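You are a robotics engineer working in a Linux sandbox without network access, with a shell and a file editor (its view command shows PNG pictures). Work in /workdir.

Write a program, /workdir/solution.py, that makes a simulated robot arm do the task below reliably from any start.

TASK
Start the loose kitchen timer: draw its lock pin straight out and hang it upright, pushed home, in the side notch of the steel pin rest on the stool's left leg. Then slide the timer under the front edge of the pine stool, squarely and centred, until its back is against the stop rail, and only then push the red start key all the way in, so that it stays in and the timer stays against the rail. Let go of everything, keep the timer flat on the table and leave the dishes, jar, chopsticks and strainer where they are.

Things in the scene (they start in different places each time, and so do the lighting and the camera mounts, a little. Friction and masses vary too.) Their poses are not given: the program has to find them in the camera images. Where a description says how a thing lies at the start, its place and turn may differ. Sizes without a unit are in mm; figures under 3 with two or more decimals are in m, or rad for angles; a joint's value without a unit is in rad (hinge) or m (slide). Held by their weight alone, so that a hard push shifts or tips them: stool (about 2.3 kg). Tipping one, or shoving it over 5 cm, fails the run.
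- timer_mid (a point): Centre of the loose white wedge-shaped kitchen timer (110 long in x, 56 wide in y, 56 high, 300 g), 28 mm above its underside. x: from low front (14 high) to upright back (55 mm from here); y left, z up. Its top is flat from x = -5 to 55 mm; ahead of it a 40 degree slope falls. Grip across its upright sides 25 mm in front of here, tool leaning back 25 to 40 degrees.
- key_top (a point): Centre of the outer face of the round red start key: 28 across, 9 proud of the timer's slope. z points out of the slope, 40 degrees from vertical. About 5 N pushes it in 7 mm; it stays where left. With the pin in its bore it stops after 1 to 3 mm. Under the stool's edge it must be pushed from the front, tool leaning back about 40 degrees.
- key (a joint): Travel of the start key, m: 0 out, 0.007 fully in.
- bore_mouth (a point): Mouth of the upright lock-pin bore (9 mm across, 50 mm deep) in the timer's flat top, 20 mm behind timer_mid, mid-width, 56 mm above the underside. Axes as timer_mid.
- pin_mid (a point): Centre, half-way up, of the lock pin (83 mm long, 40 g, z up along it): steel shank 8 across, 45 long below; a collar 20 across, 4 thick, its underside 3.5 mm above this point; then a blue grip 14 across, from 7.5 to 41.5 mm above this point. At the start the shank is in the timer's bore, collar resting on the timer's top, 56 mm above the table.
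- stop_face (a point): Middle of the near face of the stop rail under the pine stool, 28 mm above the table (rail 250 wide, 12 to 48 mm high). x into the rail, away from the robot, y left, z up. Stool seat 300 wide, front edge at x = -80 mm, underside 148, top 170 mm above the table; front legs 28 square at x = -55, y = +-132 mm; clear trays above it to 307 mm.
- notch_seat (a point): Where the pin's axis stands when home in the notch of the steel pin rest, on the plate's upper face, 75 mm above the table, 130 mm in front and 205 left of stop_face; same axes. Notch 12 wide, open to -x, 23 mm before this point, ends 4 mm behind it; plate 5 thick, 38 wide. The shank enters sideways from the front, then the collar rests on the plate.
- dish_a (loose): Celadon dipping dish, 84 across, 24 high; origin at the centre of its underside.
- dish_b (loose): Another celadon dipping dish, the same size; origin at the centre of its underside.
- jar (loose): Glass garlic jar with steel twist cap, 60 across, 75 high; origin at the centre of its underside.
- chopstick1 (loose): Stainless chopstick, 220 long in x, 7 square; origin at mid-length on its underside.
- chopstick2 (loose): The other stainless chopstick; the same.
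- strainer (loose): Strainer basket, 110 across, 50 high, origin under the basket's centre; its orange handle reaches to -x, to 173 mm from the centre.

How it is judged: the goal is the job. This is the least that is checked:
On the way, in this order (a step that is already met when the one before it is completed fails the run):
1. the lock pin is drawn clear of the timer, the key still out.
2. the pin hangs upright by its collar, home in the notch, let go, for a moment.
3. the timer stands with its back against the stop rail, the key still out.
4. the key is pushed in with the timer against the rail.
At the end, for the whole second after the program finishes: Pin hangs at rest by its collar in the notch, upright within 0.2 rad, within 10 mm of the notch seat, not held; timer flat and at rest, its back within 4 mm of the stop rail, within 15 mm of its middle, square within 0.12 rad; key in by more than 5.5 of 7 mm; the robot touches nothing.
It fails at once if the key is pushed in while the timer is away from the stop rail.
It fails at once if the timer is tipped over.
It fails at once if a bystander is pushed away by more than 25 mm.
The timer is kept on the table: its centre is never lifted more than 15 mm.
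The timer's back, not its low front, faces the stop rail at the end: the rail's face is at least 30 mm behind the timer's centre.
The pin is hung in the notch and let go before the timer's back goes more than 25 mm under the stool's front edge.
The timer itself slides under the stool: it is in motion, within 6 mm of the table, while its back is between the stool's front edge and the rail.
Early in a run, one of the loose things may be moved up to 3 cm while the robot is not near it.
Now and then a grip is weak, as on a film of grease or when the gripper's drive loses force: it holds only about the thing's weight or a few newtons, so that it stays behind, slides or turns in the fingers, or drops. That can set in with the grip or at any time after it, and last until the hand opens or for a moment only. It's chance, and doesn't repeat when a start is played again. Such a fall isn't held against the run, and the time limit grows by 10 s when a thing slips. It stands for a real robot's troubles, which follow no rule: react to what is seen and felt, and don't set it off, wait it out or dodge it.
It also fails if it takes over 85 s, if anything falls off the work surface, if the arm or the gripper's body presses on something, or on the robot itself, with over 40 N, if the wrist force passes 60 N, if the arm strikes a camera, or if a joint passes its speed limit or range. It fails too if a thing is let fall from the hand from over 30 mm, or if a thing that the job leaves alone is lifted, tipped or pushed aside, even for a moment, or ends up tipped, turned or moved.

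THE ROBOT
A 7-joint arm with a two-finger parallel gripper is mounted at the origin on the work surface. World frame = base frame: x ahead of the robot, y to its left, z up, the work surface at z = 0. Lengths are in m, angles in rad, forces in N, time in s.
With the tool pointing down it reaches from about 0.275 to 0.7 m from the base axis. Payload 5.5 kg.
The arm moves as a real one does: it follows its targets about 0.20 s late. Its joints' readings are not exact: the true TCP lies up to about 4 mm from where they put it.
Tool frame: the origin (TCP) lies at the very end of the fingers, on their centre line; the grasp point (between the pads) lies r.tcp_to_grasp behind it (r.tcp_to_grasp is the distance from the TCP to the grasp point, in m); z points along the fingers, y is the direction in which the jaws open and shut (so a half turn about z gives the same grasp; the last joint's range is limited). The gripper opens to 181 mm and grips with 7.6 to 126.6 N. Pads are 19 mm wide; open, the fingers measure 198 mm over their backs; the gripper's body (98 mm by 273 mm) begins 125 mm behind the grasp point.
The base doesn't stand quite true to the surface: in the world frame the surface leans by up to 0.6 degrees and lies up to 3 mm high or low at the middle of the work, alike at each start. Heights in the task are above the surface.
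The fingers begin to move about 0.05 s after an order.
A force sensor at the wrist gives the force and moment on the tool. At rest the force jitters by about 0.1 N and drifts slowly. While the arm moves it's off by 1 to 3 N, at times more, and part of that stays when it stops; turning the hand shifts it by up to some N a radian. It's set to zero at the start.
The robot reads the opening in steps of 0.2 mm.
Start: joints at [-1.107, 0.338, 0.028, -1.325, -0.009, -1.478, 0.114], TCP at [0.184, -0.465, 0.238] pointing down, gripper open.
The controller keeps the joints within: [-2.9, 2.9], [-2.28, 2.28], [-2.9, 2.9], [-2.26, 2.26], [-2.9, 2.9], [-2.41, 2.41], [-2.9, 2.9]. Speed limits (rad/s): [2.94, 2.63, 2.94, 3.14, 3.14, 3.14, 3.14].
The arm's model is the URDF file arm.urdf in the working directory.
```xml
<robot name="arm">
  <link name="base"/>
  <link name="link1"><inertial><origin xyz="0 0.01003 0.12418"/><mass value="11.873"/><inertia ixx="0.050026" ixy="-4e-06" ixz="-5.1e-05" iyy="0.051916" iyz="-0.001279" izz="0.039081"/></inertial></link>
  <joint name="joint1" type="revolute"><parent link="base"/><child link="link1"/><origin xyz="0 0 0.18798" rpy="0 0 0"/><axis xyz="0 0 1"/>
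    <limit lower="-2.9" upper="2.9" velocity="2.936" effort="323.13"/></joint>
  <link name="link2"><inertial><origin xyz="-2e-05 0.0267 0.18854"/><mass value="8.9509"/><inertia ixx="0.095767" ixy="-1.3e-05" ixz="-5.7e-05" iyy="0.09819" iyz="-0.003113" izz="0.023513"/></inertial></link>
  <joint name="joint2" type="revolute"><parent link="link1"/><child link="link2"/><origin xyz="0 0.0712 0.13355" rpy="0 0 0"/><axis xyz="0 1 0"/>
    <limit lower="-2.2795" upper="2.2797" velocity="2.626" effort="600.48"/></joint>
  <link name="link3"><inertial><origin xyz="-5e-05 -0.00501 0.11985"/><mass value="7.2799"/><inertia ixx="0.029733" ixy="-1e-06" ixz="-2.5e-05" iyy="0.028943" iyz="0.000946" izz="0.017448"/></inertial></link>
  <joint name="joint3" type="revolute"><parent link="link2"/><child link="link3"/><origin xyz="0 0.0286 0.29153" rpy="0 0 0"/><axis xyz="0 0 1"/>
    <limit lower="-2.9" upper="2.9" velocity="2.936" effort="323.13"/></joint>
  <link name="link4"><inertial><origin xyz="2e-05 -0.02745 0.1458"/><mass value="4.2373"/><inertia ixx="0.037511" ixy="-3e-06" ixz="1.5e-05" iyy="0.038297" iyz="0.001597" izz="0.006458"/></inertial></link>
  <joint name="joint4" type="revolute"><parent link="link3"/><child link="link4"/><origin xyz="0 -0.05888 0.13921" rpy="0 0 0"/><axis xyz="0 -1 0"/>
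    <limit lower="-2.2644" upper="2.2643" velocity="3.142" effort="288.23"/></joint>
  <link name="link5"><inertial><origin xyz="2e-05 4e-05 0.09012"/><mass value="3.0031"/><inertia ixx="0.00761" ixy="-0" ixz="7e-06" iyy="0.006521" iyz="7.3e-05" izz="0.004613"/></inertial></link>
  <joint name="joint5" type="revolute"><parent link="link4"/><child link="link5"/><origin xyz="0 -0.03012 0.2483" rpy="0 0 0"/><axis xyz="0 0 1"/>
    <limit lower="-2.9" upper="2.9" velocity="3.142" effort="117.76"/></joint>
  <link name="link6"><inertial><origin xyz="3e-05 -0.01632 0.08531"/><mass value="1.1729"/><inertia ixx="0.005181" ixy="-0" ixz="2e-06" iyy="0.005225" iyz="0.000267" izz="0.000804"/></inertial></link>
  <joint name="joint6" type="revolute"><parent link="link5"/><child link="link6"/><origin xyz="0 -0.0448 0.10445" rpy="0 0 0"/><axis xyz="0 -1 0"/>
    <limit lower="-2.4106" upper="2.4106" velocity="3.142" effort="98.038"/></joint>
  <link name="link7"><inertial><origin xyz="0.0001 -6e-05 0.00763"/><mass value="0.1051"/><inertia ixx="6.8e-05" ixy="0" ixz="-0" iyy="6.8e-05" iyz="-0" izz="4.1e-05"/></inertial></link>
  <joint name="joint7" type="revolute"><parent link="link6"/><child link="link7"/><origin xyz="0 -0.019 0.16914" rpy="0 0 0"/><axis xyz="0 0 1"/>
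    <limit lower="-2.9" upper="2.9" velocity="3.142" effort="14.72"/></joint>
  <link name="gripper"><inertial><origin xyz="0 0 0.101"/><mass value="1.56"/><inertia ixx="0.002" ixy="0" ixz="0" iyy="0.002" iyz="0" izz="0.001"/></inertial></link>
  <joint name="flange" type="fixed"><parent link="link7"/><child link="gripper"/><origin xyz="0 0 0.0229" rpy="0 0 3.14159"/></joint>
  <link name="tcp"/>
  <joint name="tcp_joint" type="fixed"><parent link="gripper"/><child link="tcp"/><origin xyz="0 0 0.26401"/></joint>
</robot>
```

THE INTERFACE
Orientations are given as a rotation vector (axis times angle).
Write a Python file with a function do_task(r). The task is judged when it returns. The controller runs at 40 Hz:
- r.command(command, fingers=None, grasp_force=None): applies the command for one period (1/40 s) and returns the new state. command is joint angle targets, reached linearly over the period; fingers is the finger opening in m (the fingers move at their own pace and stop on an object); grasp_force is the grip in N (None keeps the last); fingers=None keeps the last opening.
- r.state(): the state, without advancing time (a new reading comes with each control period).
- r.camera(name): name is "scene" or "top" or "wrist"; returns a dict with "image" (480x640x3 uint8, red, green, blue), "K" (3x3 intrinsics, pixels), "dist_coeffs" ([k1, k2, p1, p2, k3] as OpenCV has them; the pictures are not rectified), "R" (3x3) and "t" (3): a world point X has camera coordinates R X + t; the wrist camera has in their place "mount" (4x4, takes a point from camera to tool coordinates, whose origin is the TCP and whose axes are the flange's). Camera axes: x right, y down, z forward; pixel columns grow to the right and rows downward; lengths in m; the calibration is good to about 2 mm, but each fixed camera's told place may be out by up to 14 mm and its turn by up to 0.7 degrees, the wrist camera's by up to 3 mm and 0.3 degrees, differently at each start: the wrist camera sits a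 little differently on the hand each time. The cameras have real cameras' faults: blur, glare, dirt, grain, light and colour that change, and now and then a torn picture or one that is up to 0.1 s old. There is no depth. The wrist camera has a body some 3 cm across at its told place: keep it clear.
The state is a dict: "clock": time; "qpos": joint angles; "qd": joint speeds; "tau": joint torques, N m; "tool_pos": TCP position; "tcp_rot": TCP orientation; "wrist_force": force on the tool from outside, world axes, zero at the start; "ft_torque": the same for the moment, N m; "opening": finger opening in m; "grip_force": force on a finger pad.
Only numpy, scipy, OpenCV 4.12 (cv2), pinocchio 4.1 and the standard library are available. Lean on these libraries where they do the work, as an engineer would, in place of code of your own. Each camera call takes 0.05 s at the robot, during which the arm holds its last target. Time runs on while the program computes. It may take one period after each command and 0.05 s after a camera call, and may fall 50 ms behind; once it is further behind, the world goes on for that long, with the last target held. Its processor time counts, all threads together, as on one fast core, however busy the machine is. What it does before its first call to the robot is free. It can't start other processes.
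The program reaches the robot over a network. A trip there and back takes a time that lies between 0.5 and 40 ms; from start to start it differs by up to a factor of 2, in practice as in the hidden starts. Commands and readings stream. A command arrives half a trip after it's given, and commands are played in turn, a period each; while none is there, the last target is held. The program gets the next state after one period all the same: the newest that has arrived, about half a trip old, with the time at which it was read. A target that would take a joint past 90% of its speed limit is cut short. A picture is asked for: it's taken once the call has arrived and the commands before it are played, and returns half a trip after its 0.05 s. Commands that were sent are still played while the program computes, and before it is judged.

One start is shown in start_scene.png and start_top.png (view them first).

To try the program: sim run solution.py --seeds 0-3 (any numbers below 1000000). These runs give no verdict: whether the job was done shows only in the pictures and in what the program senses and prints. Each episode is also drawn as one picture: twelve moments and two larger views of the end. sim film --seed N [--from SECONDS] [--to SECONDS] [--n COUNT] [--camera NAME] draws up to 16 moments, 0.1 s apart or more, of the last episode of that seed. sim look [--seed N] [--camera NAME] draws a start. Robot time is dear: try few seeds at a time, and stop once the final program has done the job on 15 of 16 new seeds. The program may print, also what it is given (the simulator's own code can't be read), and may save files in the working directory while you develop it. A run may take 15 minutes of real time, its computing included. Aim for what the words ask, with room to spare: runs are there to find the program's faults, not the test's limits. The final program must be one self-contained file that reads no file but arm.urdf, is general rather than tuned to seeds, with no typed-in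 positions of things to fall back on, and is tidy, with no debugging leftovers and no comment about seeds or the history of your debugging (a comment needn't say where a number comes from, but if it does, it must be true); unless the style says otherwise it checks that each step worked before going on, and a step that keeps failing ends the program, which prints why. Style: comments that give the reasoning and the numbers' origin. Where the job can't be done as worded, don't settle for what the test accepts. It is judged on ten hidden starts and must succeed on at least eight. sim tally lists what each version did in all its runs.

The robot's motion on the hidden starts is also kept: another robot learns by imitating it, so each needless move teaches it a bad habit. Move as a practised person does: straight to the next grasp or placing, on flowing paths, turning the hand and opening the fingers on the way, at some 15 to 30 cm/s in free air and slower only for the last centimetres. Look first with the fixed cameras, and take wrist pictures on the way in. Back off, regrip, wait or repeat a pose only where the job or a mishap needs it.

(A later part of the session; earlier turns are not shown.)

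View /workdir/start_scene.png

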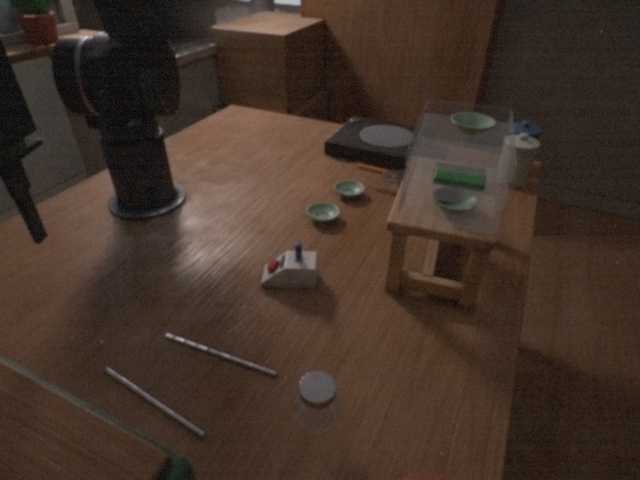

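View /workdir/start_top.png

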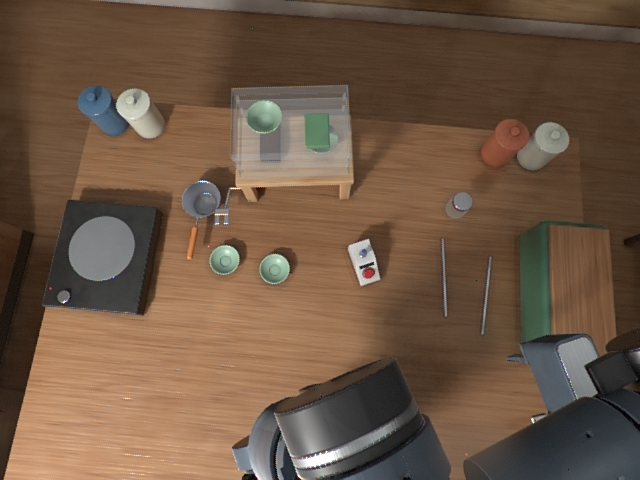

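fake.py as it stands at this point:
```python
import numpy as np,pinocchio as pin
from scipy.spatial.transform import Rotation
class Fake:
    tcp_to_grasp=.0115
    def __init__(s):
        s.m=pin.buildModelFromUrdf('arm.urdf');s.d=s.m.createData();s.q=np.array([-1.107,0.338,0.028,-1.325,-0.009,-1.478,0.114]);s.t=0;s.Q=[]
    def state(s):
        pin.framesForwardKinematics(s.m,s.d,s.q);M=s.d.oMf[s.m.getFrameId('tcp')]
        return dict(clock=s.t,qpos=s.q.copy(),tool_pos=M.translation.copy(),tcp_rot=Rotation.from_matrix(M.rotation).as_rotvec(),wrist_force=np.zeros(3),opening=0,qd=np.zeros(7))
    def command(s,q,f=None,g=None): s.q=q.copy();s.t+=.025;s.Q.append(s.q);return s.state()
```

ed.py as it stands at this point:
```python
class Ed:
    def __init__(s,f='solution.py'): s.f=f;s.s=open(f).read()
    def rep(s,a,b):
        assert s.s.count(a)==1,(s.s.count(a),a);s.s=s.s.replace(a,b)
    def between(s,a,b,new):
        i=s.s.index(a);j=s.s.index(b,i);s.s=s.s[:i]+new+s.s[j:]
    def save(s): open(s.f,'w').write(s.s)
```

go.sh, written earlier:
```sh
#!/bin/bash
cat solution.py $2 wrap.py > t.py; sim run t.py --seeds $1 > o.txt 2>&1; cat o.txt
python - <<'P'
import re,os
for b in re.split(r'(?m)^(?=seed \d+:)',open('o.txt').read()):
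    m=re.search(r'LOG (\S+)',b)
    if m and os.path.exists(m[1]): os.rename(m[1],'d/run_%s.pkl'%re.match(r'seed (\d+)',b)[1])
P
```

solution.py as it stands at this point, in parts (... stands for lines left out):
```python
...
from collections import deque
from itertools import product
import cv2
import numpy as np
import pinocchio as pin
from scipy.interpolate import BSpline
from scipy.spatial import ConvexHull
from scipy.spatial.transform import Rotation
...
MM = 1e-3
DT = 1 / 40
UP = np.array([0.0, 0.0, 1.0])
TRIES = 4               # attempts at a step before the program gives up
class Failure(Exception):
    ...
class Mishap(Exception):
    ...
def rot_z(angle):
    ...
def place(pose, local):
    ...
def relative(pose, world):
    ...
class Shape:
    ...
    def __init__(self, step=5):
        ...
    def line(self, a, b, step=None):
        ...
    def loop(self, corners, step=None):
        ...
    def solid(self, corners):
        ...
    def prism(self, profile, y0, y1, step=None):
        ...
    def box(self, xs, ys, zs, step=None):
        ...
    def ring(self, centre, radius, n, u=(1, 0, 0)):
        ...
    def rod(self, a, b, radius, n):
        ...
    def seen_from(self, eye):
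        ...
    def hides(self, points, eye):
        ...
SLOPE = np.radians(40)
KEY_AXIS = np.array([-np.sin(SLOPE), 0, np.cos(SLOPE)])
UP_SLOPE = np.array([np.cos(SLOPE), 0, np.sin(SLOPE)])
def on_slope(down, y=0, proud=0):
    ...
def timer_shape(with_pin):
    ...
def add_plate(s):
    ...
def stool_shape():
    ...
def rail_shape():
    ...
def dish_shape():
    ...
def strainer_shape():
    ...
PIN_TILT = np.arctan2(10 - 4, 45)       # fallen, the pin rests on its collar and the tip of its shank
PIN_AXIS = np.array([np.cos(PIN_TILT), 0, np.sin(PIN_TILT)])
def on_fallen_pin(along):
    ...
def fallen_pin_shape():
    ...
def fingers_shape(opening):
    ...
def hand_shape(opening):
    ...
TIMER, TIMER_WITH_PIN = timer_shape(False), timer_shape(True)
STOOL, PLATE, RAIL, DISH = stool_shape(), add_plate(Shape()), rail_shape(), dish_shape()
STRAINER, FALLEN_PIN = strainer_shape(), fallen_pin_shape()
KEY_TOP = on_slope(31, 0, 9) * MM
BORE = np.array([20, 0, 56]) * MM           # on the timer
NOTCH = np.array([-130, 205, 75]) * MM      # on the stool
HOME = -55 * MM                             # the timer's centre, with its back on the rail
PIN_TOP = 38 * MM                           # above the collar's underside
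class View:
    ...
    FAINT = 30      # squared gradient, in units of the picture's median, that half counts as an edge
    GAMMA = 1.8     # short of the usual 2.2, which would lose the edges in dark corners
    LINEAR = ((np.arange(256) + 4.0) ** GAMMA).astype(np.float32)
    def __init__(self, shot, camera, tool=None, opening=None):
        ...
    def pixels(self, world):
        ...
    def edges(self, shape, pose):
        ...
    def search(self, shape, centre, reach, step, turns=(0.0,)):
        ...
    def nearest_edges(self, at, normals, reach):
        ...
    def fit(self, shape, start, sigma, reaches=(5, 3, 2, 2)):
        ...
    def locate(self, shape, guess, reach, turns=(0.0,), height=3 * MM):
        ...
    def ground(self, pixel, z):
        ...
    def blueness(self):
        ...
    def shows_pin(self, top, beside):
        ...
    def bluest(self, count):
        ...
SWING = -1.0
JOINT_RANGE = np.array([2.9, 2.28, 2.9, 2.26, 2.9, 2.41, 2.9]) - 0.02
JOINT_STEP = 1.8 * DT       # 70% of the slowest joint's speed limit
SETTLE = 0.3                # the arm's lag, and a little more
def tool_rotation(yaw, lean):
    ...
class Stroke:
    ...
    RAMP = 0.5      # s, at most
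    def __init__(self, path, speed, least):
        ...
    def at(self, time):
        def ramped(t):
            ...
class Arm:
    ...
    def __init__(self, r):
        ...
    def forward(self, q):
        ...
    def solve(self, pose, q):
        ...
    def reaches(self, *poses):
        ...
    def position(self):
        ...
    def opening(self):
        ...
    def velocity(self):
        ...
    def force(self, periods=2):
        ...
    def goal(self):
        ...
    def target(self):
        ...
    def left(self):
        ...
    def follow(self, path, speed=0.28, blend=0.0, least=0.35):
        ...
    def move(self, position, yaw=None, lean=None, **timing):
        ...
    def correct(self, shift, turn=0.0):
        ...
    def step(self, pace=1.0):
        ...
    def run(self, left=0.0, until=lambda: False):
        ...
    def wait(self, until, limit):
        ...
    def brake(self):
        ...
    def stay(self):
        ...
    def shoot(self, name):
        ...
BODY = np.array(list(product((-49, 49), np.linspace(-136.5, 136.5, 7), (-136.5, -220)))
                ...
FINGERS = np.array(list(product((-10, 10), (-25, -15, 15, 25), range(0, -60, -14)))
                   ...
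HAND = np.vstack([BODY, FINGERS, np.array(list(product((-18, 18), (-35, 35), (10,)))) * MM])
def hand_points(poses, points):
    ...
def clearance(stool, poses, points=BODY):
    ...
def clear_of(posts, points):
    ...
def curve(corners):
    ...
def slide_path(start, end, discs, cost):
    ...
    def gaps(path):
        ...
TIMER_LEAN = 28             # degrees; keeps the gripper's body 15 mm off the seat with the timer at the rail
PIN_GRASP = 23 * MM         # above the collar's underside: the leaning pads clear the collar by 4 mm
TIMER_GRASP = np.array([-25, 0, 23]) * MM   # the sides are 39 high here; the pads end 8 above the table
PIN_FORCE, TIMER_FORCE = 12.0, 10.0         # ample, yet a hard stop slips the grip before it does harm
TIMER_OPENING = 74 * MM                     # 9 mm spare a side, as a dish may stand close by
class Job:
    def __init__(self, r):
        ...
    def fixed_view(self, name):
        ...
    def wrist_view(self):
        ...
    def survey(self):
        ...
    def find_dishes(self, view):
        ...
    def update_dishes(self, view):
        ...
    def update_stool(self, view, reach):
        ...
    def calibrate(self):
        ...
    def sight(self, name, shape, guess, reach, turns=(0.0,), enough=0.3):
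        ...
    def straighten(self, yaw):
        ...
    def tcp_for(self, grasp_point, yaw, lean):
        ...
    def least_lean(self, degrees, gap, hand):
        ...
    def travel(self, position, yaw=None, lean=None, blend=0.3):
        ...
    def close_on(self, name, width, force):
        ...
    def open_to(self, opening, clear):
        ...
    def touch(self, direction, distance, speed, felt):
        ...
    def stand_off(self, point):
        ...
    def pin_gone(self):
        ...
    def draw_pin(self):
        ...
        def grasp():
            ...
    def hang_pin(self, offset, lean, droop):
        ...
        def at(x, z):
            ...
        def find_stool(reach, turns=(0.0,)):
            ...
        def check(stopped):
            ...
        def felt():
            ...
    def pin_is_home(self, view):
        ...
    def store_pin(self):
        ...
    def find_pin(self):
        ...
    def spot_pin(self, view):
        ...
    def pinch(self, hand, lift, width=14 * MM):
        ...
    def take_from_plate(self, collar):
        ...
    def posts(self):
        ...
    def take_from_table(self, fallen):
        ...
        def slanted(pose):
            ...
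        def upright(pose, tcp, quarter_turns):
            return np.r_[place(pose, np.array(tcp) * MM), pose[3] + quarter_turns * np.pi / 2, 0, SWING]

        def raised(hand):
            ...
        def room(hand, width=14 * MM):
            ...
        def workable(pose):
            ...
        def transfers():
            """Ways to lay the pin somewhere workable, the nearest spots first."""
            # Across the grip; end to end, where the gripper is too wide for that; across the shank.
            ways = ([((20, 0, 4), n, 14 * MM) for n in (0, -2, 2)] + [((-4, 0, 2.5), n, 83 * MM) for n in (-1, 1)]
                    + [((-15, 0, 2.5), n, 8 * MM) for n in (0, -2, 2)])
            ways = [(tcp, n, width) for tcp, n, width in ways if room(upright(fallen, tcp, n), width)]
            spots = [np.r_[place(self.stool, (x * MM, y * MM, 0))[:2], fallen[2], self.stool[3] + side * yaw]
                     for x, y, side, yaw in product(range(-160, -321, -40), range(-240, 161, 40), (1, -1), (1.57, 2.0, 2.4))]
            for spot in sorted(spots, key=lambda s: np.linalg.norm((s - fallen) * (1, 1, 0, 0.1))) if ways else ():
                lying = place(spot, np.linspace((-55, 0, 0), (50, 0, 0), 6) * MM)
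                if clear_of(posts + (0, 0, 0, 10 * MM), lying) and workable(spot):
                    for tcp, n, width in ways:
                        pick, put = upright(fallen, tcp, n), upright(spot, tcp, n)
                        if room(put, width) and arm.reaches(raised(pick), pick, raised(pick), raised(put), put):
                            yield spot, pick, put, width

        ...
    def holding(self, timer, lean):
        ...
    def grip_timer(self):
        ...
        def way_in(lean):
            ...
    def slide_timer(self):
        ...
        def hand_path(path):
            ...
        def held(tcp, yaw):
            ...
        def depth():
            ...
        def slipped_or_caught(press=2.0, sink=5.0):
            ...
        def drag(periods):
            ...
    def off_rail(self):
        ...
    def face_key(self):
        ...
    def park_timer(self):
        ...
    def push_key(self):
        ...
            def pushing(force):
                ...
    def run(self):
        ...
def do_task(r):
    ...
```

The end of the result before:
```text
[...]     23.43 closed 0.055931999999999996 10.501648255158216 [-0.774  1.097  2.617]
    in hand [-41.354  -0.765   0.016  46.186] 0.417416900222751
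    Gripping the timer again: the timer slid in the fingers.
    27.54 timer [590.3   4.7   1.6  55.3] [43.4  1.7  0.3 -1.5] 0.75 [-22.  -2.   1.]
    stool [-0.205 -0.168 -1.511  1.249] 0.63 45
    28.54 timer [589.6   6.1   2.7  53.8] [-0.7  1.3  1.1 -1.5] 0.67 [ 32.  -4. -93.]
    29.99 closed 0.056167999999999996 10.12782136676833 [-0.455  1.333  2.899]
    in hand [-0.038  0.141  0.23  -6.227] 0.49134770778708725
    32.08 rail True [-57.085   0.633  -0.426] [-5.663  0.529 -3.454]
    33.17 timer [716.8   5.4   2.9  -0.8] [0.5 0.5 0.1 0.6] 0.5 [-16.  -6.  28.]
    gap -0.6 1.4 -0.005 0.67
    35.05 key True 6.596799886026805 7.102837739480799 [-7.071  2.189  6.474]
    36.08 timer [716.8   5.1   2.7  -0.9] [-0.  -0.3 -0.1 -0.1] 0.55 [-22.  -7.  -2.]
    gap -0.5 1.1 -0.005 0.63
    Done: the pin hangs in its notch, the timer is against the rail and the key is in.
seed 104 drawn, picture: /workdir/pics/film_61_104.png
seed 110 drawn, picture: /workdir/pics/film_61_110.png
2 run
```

```bash
cd /workdir; cat > b5.py <<'E'
from solution import *;from fake import Fake
import io,contextlib
np.set_printoptions(precision=2,suppress=True,linewidth=200)
for St in ([.705,0,0,.06],[.69,0,0,.12],[.69,-.1,0,0],[.69,.1,0,.1],[.72,0,0,-.1]):
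    St=np.array(St);r=Fake();j=Job(r);a=j.arm;j.stool=St;j.timer=St*0
    with contextlib.redirect_stdout(io.StringIO()): j.stand_off(place(St,(-.2,.05,0)))
    print(St,[[int(a.reaches(np.r_[place(St,NOTCH+(x,0,z)),St[3],np.radians(l),-1])) for x,z in((-.065,.05),(-.055,.04))] for l in (37.4,35,32,30)])
E
python b5.py
```

```text
[0.7  0.   0.   0.06] [[1, 1], [1, 1], [1, 1], [1, 1]]
[0.69 0.   0.   0.12] [[1, 1], [1, 1], [1, 1], [1, 1]]
[ 0.69 -0.1   0.    0.  ] [[1, 1], [1, 1], [1, 1], [1, 1]]
[0.69 0.1  0.   0.1 ] [[1, 1], [1, 1], [1, 1], [1, 1]]
[ 0.72  0.    0.   -0.1 ] [[1, 1], [1, 1], [1, 1], [1, 1]]
```

```bash
cd /workdir; cat > b6.py <<'E'
import solution as S,show,numpy as np,collections;from fake import Fake
np.set_printoptions(precision=2,suppress=True,linewidth=200)
L=show.load(111);fit=lambda n:[f[2] for f in L['fits'] if f[1]==n]
j=S.Job(Fake());j.stool=fit('STOOL')[-1];j.timer=fit('TIMER_WITH_PIN')[-1];j.overview=show.view(L,1);j.pin_yaw=j.stool[3];j.dishes=[[p,0.01] for p in fit('DISH')[:2]]
F=np.array([.529,.028,.003,1.833]);j.stand_off(F[:3]);print(j.posts(),j.stool)
o=S.Arm.reaches
def rr(s,*p):
    x=o(s,*p);print(len(p),p[1],p[-1],x,[o(s,*p[:k]) for k in range(1,len(p))]);return x
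S.Arm.reaches=rr
try: j.take_from_table(F)
except Exception as e: print(e)
E
python b6.py | head -60
```

```text
travel 0 0.5 0.10414348564032165
[[ 0.58  0.36  0.05  0.07]
 [ 0.51  0.37  0.06  0.02]
 [ 0.49  0.37  0.06  0.02]
 [ 0.47  0.37  0.06  0.02]
 [ 0.45  0.38  0.06  0.02]
 [ 0.43  0.38  0.06  0.02]
 [ 0.41  0.38  0.06  0.02]
 [ 0.54 -0.25  0.06  0.04]
 [ 0.57 -0.24  0.06  0.04]
 [ 0.6  -0.22  0.06  0.04]
 [ 0.56  0.19  0.08  0.03]
 [ 0.6   0.19  0.08  0.03]
 [ 0.63  0.19  0.08  0.03]
 [ 0.45  0.26  0.02  0.05]
 [ 0.44  0.13  0.02  0.05]] [ 0.7  -0.    0.    0.05]
4 [ 0.49  0.04  0.01  2.05 -0.79 -1.  ] [ 0.5   0.19  0.13  0.05  0.65 -1.  ] True [True, True, True]
5 [ 0.53  0.02  0.01  3.4   0.   -1.  ] [ 0.5   0.02  0.01  3.62  0.   -1.  ] False [False, False, False, False]
4 [ 0.53  0.09  0.01  2.05 -0.79 -1.  ] [ 0.5   0.19  0.13  0.05  0.65 -1.  ] True [True, True, True]
4 [ 0.53  0.04  0.01  2.45 -0.79 -1.  ] [ 0.5   0.19  0.13  0.05  0.65 -1.  ] True [True, True, True]
4 [ 0.49  0.04  0.01  2.45 -0.79 -1.  ] [ 0.5   0.19  0.13  0.05  0.65 -1.  ] True [True, True, True]
4 [ 0.52  0.08  0.01  2.45 -0.79 -1.  ] [ 0.5   0.19  0.13  0.05  0.65 -1.  ] True [True, True, True]
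4 [ 0.53  0.    0.01  2.45 -0.79 -1.  ] [ 0.5   0.19  0.13  0.05  0.65 -1.  ] True [True, True, True]
4 [ 0.49 -0.    0.01  2.45 -0.79 -1.  ] [ 0.5   0.19  0.13  0.05  0.65 -1.  ] True [True, True, True]
4 [ 0.46  0.    0.01  1.62 -0.79 -1.  ] [ 0.5   0.19  0.13  0.05  0.65 -1.  ] True [True, True, True]
5 [ 0.53  0.02  0.01  3.4   0.   -1.  ] [ 0.46 -0.02  0.01  3.19  0.   -1.  ] False [False, False, False, False]
4 [ 0.45  0.    0.01  2.05 -0.79 -1.  ] [ 0.5   0.19  0.13  0.05  0.65 -1.  ] True [True, True, True]
5 [ 0.53  0.02  0.01  3.4   0.   -1.  ] [ 0.47 -0.02  0.01  3.62  0.   -1.  ] False [False, False, False, False]
4 [ 0.5  -0.04  0.01  2.05 -0.79 -1.  ] [ 0.5   0.19  0.13  0.05  0.65 -1.  ] True [True, True, True]
5 [ 0.53  0.02  0.01  3.4   0.   -1.  ] [ 0.51 -0.06  0.01  3.62  0.   -1.  ] False [False, False, False, False]
4 [ 0.45  0.04  0.01  2.45 -0.79 -1.  ] [ 0.5   0.19  0.13  0.05  0.65 -1.  ] True [True, True, True]
5 [ 0.53  0.02  0.01  3.4   0.   -1.  ] [ 0.46  0.02  0.01  4.02  0.   -1.  ] False [False, False, False, False]
4 [ 0.45 -0.    0.01  2.45 -0.79 -1.  ] [ 0.5   0.19  0.13  0.05  0.65 -1.  ] False [False, False, False]
4 [ 0.53 -0.04  0.01  2.45 -0.79 -1.  ] [ 0.5   0.19  0.13  0.05  0.65 -1.  ] True [True, True, True]
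4 [ 0.49 -0.04  0.01  2.45 -0.79 -1.  ] [ 0.5   0.19  0.13  0.05  0.65 -1.  ] False [False, False, False]
4 [ 0.46 -0.04  0.01  1.62 -0.79 -1.  ] [ 0.5   0.19  0.13  0.05  0.65 -1.  ] True [True, True, True]
5 [ 0.53  0.02  0.01  3.4   0.   -1.  ] [ 0.47 -0.06  0.01  3.19  0.   -1.  ] False [False, False, False, False]
4 [ 0.46 -0.04  0.01  2.05 -0.79 -1.  ] [ 0.5   0.19  0.13  0.05  0.65 -1.  ] True [True, True, True]
5 [ 0.53  0.02  0.01  3.4   0.   -1.  ] [ 0.47 -0.06  0.01  3.62  0.   -1.  ] False [False, False, False, False]
4 [ 0.41  0.04  0.01  2.05 -0.79 -1.  ] [ 0.5   0.19  0.13  0.05  0.65 -1.  ] True [True, True, True]
5 [ 0.53  0.02  0.01  3.4   0.   -1.  ] [ 0.42  0.02  0.01  3.62  0.   -1.  ] False [False, False, False, False]
4 [ 0.42  0.    0.01  1.62 -0.79 -1.  ] [ 0.5   0.19  0.13  0.05  0.65 -1.  ] True [True, True, True]
5 [ 0.53  0.02  0.01  3.4   0.   -1.  ] [ 0.42 -0.02  0.01  3.19  0.   -1.  ] False [False, False, False, False]
4 [ 0.41  0.    0.01  2.05 -0.79 -1.  ] [ 0.5   0.19  0.13  0.05  0.65 -1.  ] True [True, True, True]
5 [ 0.53  0.02  0.01  3.4   0.   -1.  ] [ 0.43 -0.02  0.01  3.62  0.   -1.  ] False [False, False, False, False]
4 [ 0.45 -0.04  0.01  2.45 -0.79 -1.  ] [ 0.5   0.19  0.13  0.05  0.65 -1.  ] False [False, False, False]
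4 [ 0.41  0.04  0.01  2.45 -0.79 -1.  ] [ 0.5   0.19  0.13  0.05  0.65 -1.  ] False [False, False, False]
4 [ 0.5  -0.08  0.01  2.05 -0.79 -1.  ] [ 0.5   0.19  0.13  0.05  0.65 -1.  ] True [True, True, True]
5 [ 0.53  0.02  0.01  3.4   0.   -1.  ] [ 0.51 -0.1   0.01  3.62  0.   -1.  ] False [False, False, False, False]
4 [ 0.41 -0.    0.01  2.45 -0.79 -1.  ] [ 0.5   0.19  0.13  0.05  0.65 -1.  ] False [False, False, False]
4 [ 0.53 -0.08  0.01  2.45 -0.79 -1.  ] [ 0.5   0.19  0.13  0.05  0.65 -1.  ] False [True, False, False]
4 [ 0.42 -0.04  0.01  1.62 -0.79 -1.  ] [ 0.5   0.19  0.13  0.05  0.65 -1.  ] True [True, True, True]
5 [ 0.53  0.02  0.01  3.4   0.   -1.  ] [ 0.43 -0.06  0.01  3.19  0.   -1.  ] False [False, False, False, False]
4 [ 0.42 -0.04  0.01  2.05 -0.79 -1.  ] [ 0.5   0.19  0.13  0.05  0.65 -1.  ] True [True, True, True]
5 [ 0.53  0.02  0.01  3.4   0.   -1.  ] [ 0.43 -0.06  0.01  3.62  0.   -1.  ] False [False, False, False, False]
4 [ 0.49 -0.08  0.01  2.45 -0.79 -1.  ] [ 0.5   0.19  0.13  0.05  0.65 -1.  ] False [False, False, False]
4 [ 0.47 -0.08  0.01  1.62 -0.79 -1.  ] [ 0.5   0.19  0.13  0.05  0.65 -1.  ] True [True, True, True]
5 [ 0.53  0.02  0.01  3.4   0.   -1.  ] [ 0.47 -0.1   0.01  3.19  0.   -1.  ] False [False, False, False, False]
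4 [ 0.46 -0.08  0.01  2.05 -0.79 -1.  ] [ 0.5   0.19  0.13  0.05  0.65 -1.  ] True [True, True, True]
5 [ 0.53  0.02  0.01  3.4   0.   -1.  ] [ 0.47 -0.1   0.01  3.62  0.   -1.  ] False [False, False, False, False]
Exception ignored on flushing sys.stdout:
BrokenPipeError: [Errno 32] Broken pipe
```

```bash
cd /workdir; python - <<'E'
from ed import Ed
e=Ed()
e.rep('''            return np.r_[place(pose, np.array(tcp) * MM), pose[3] + quarter_turns * np.pi / 2, 0, SWING]''','''            """From above, with just enough lean to keep the wrist camera off the trays."""
            return np.r_[place(pose, np.array(tcp) * MM), pose[3] + quarter_turns * np.pi / 2, 0.2, SWING]''')
e.rep("(20, 0, 4), n","(20, 0, 5.5), n");e.rep("(-4, 0, 2.5), n","(-4, 0, 3.5), n");e.rep("(-15, 0, 2.5), n","(-17, 0, 3.5), n")
e.save()
E
python b4.py | tail -1
cat > f_notch.py <<'E'

_F={}
def FAULT(s,f,g):
    if 'J' in _F and _F['J'].stool is not None and 'b' not in _F and f==0 and s['opening']<.016:
        p=relative(_F['J'].stool,s['tool_pos'])-NOTCH
        if abs(p[1])<.01 and p[0]>-.012: _F['b']=s['clock'];_F['J'].pin_gone=lambda:True
    if 'b' in _F and s['clock']<_F['b']+.5 and f==0: return .02,g
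    if 'b' in _F and 'c' not in _F and f==.06: _F['c']=1;del _F['J'].pin_gone
    return f,g
_r0=Job.run
def _run(s): _F['J']=s;_r0(s)
Job.run=_run
E
F='mount|survey|dishes|path|LOG|printed|travel'
./go.sh 111 f_drop.py | cut -c1-160 | grep -v -E $F;./go.sh 102 f_notch.py | cut -c1-160 | grep -v -E $F
```

```text
Counter({(True, 'moved'): 43, (False, 'moved'): 31, (True, 'direct'): 30, (False, 'direct'): 11, (True, 'the pin has fallen w'): 4, (False, 'the pin has fallen w'): 3}) [ 0.   -0.    0.02] 0.6528466311007742
seed 111: ran (39.58 s, 0.39 s of it while the program computed)
  peaks (forces smoothed over 0.04 s; joint_speed as a share of its limit): {'wrist_N': 20.03, 'joint_speed': 0.53}
    2.15 timer [ 575.  -236.7    2.   450.8] [-1.  15.8  2.   3. ] 0.61 [245. 125. -31.]
    stool [-3.417  1.876  0.01  -9.424] 0.29 73
    3.10 timer [ 573.2 -238.5    2.7  446.2] [-1.8 -1.8  0.7 -4.6] 0.59 [  13.    1. -115.]
    4.28 closed 0.013687999999999999 11.998332738876343 [-0.311  0.385  0.356]
    Looking for the pin: the pin slipped out of the fingers.
    stool [-27.805   6.692  -0.008  -0.811] 0.46 162
    fallen [290.557 221.082] [0.529 0.028 0.003 1.833] 0.731790709103499
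    10.67 closed 0.08236399999999999 24.297168105840683 [-0.386  0.114  0.271]
    15.27 pin [ 502.1   25.7    3.1 2035.9] [  0.4  -0.9   0.2 -11.1] 0.53 [0. 1. 3.]
    19.39 closed 0.013451999999999999 23.655083142220974 [-1.005 -0.464  0.275]
    22.69 stool [703.4  -4.4   2.4  41.1] [ 0.1 -0.4 -0.4 -5.9] 0.52 [30. 49.  5.]
    23.65 stool [705.3  -2.1   3.1  46.2] [1.8 2.4 0.7 5.1] 0.46 [ 69.   2. -21.]
    25.68 home [-0.661 -0.434  1.983] [-2.085 -0.173  0.881]
    29.67 timer [ 570.6 -237.3    3.8  458.8] [-2.6  1.2  1.1 12.6] 0.74 [ 12. -13. -82.]
    31.09 closed 0.055931999999999996 13.928897172342403 [-0.243  0.085  1.262]
    in hand [ 1.564  0.407  0.344 -2.002] 0.40702994093867184
    34.27 rail True [-58.898   0.317   0.776] [-3.97   0.131 -3.423]
    35.32 timer [646.3  -3.2   3.6  45.5] [-0.2  1.3 -0.2 -0.8] 0.58 [-13.   1.  29.]
    gap -1.6 1.3 0.001 0.87
    37.19 key True 6.693430097681874 8.40719303850575 [-6.042 -1.026 11.211]
    38.22 timer [646.4  -3.1   3.5  42.9] [ 0.2  0.1 -0.1 -2.6] 0.6 [-27.  -7.  -7.]
    gap -1.4 1.3 0.001 0.87
    Done: the pin hangs in its notch, the timer is against the rail and the key is in.
seed 111 drawn, picture: /workdir/pics/film_62_111.png
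1 run
seed 102: ran (28.92 s, 0.27 s of it while the program computed)
  peaks (forces smoothed over 0.04 s; joint_speed as a share of its limit): {'wrist_N': 18.65, 'joint_speed': 0.44}
    2.41 timer [ 550.9 -106.4    0.6  -19.1] [-15.3 -10.7   0.6  13.3] 0.64 [197. 190. -29.]
    stool [-29.332  -8.325  -0.08    2.924] 0.14 73
    3.36 timer [ 548.7 -108.4    1.5  -36.1] [ -2.2  -1.9   0.9 -17. ] 0.54 [  14.  -13. -111.]
    4.53 closed 0.013687999999999999 11.997424811124802 [0.222 0.017 0.356]
    7.04 stool [702.9  24.2   1.  -62.5] [-25.3   2.5  -0.6  -4.7] 0.46 [-70. 252. -34.]
    8.14 stool [708.3  15.2   1.4 -54.4] [ 5.4 -9.   0.4  8.1] 0.47 [ 68.  -2. -25.]
    Looking for the pin: the pin slipped out of the fingers.
    stool [-0.557 -0.679  0.125 -2.291] 0.36 145
    12.84 closed 0.013451999999999999 24.31178569793701 [-0.006  0.035  0.028]
    13.92 stool [707.   13.5   1.8 -62.5] [-0.7 -1.   0.3 -5.8] 0.44 [-57.   5.   1.]
    15.02 stool [707.6  13.5   1.6 -61.6] [ 0.7  0.  -0.2  0.9] 0.46 [ 68.  -1. -24.]
    17.17 home [ 0.509 -0.18   1.262] [-2.726  0.332  0.425]
    19.77 timer [ 547.7 -107.8    2.2  -36.9] [-1.1  0.6  0.6 -0.8] 0.55 [ -2.  -7. -92.]
    21.23 closed 0.055931999999999996 14.623991639537053 [-0.839  1.663  1.744]
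    in hand [-0.069  0.442  0.309  7.769] 0.39742975573082406
    23.70 rail True [-57.746  -0.049   0.611] [-7.232  0.686  3.272]
    24.76 timer [650.6  17.4   2.5 -59.9] [0.6 0.3 0.3 1.6] 0.46 [-14.  -7.  23.]
    gap 0.3 0.7 -0.003 0.56
    26.56 key True 6.637142604990794 7.073310675661103 [-8.228  1.39  11.296]
    27.56 timer [650.6  17.2   2.5 -61.8] [-0.  -0.2  0.  -1.8] 0.47 [-29. -14.  -4.]
    gap 0.6 0.5 -0.004 0.56
    Done: the pin hangs in its notch, the timer is against the rail and the key is in.
seed 102 drawn, picture: /workdir/pics/film_63_102.png
1 run
```

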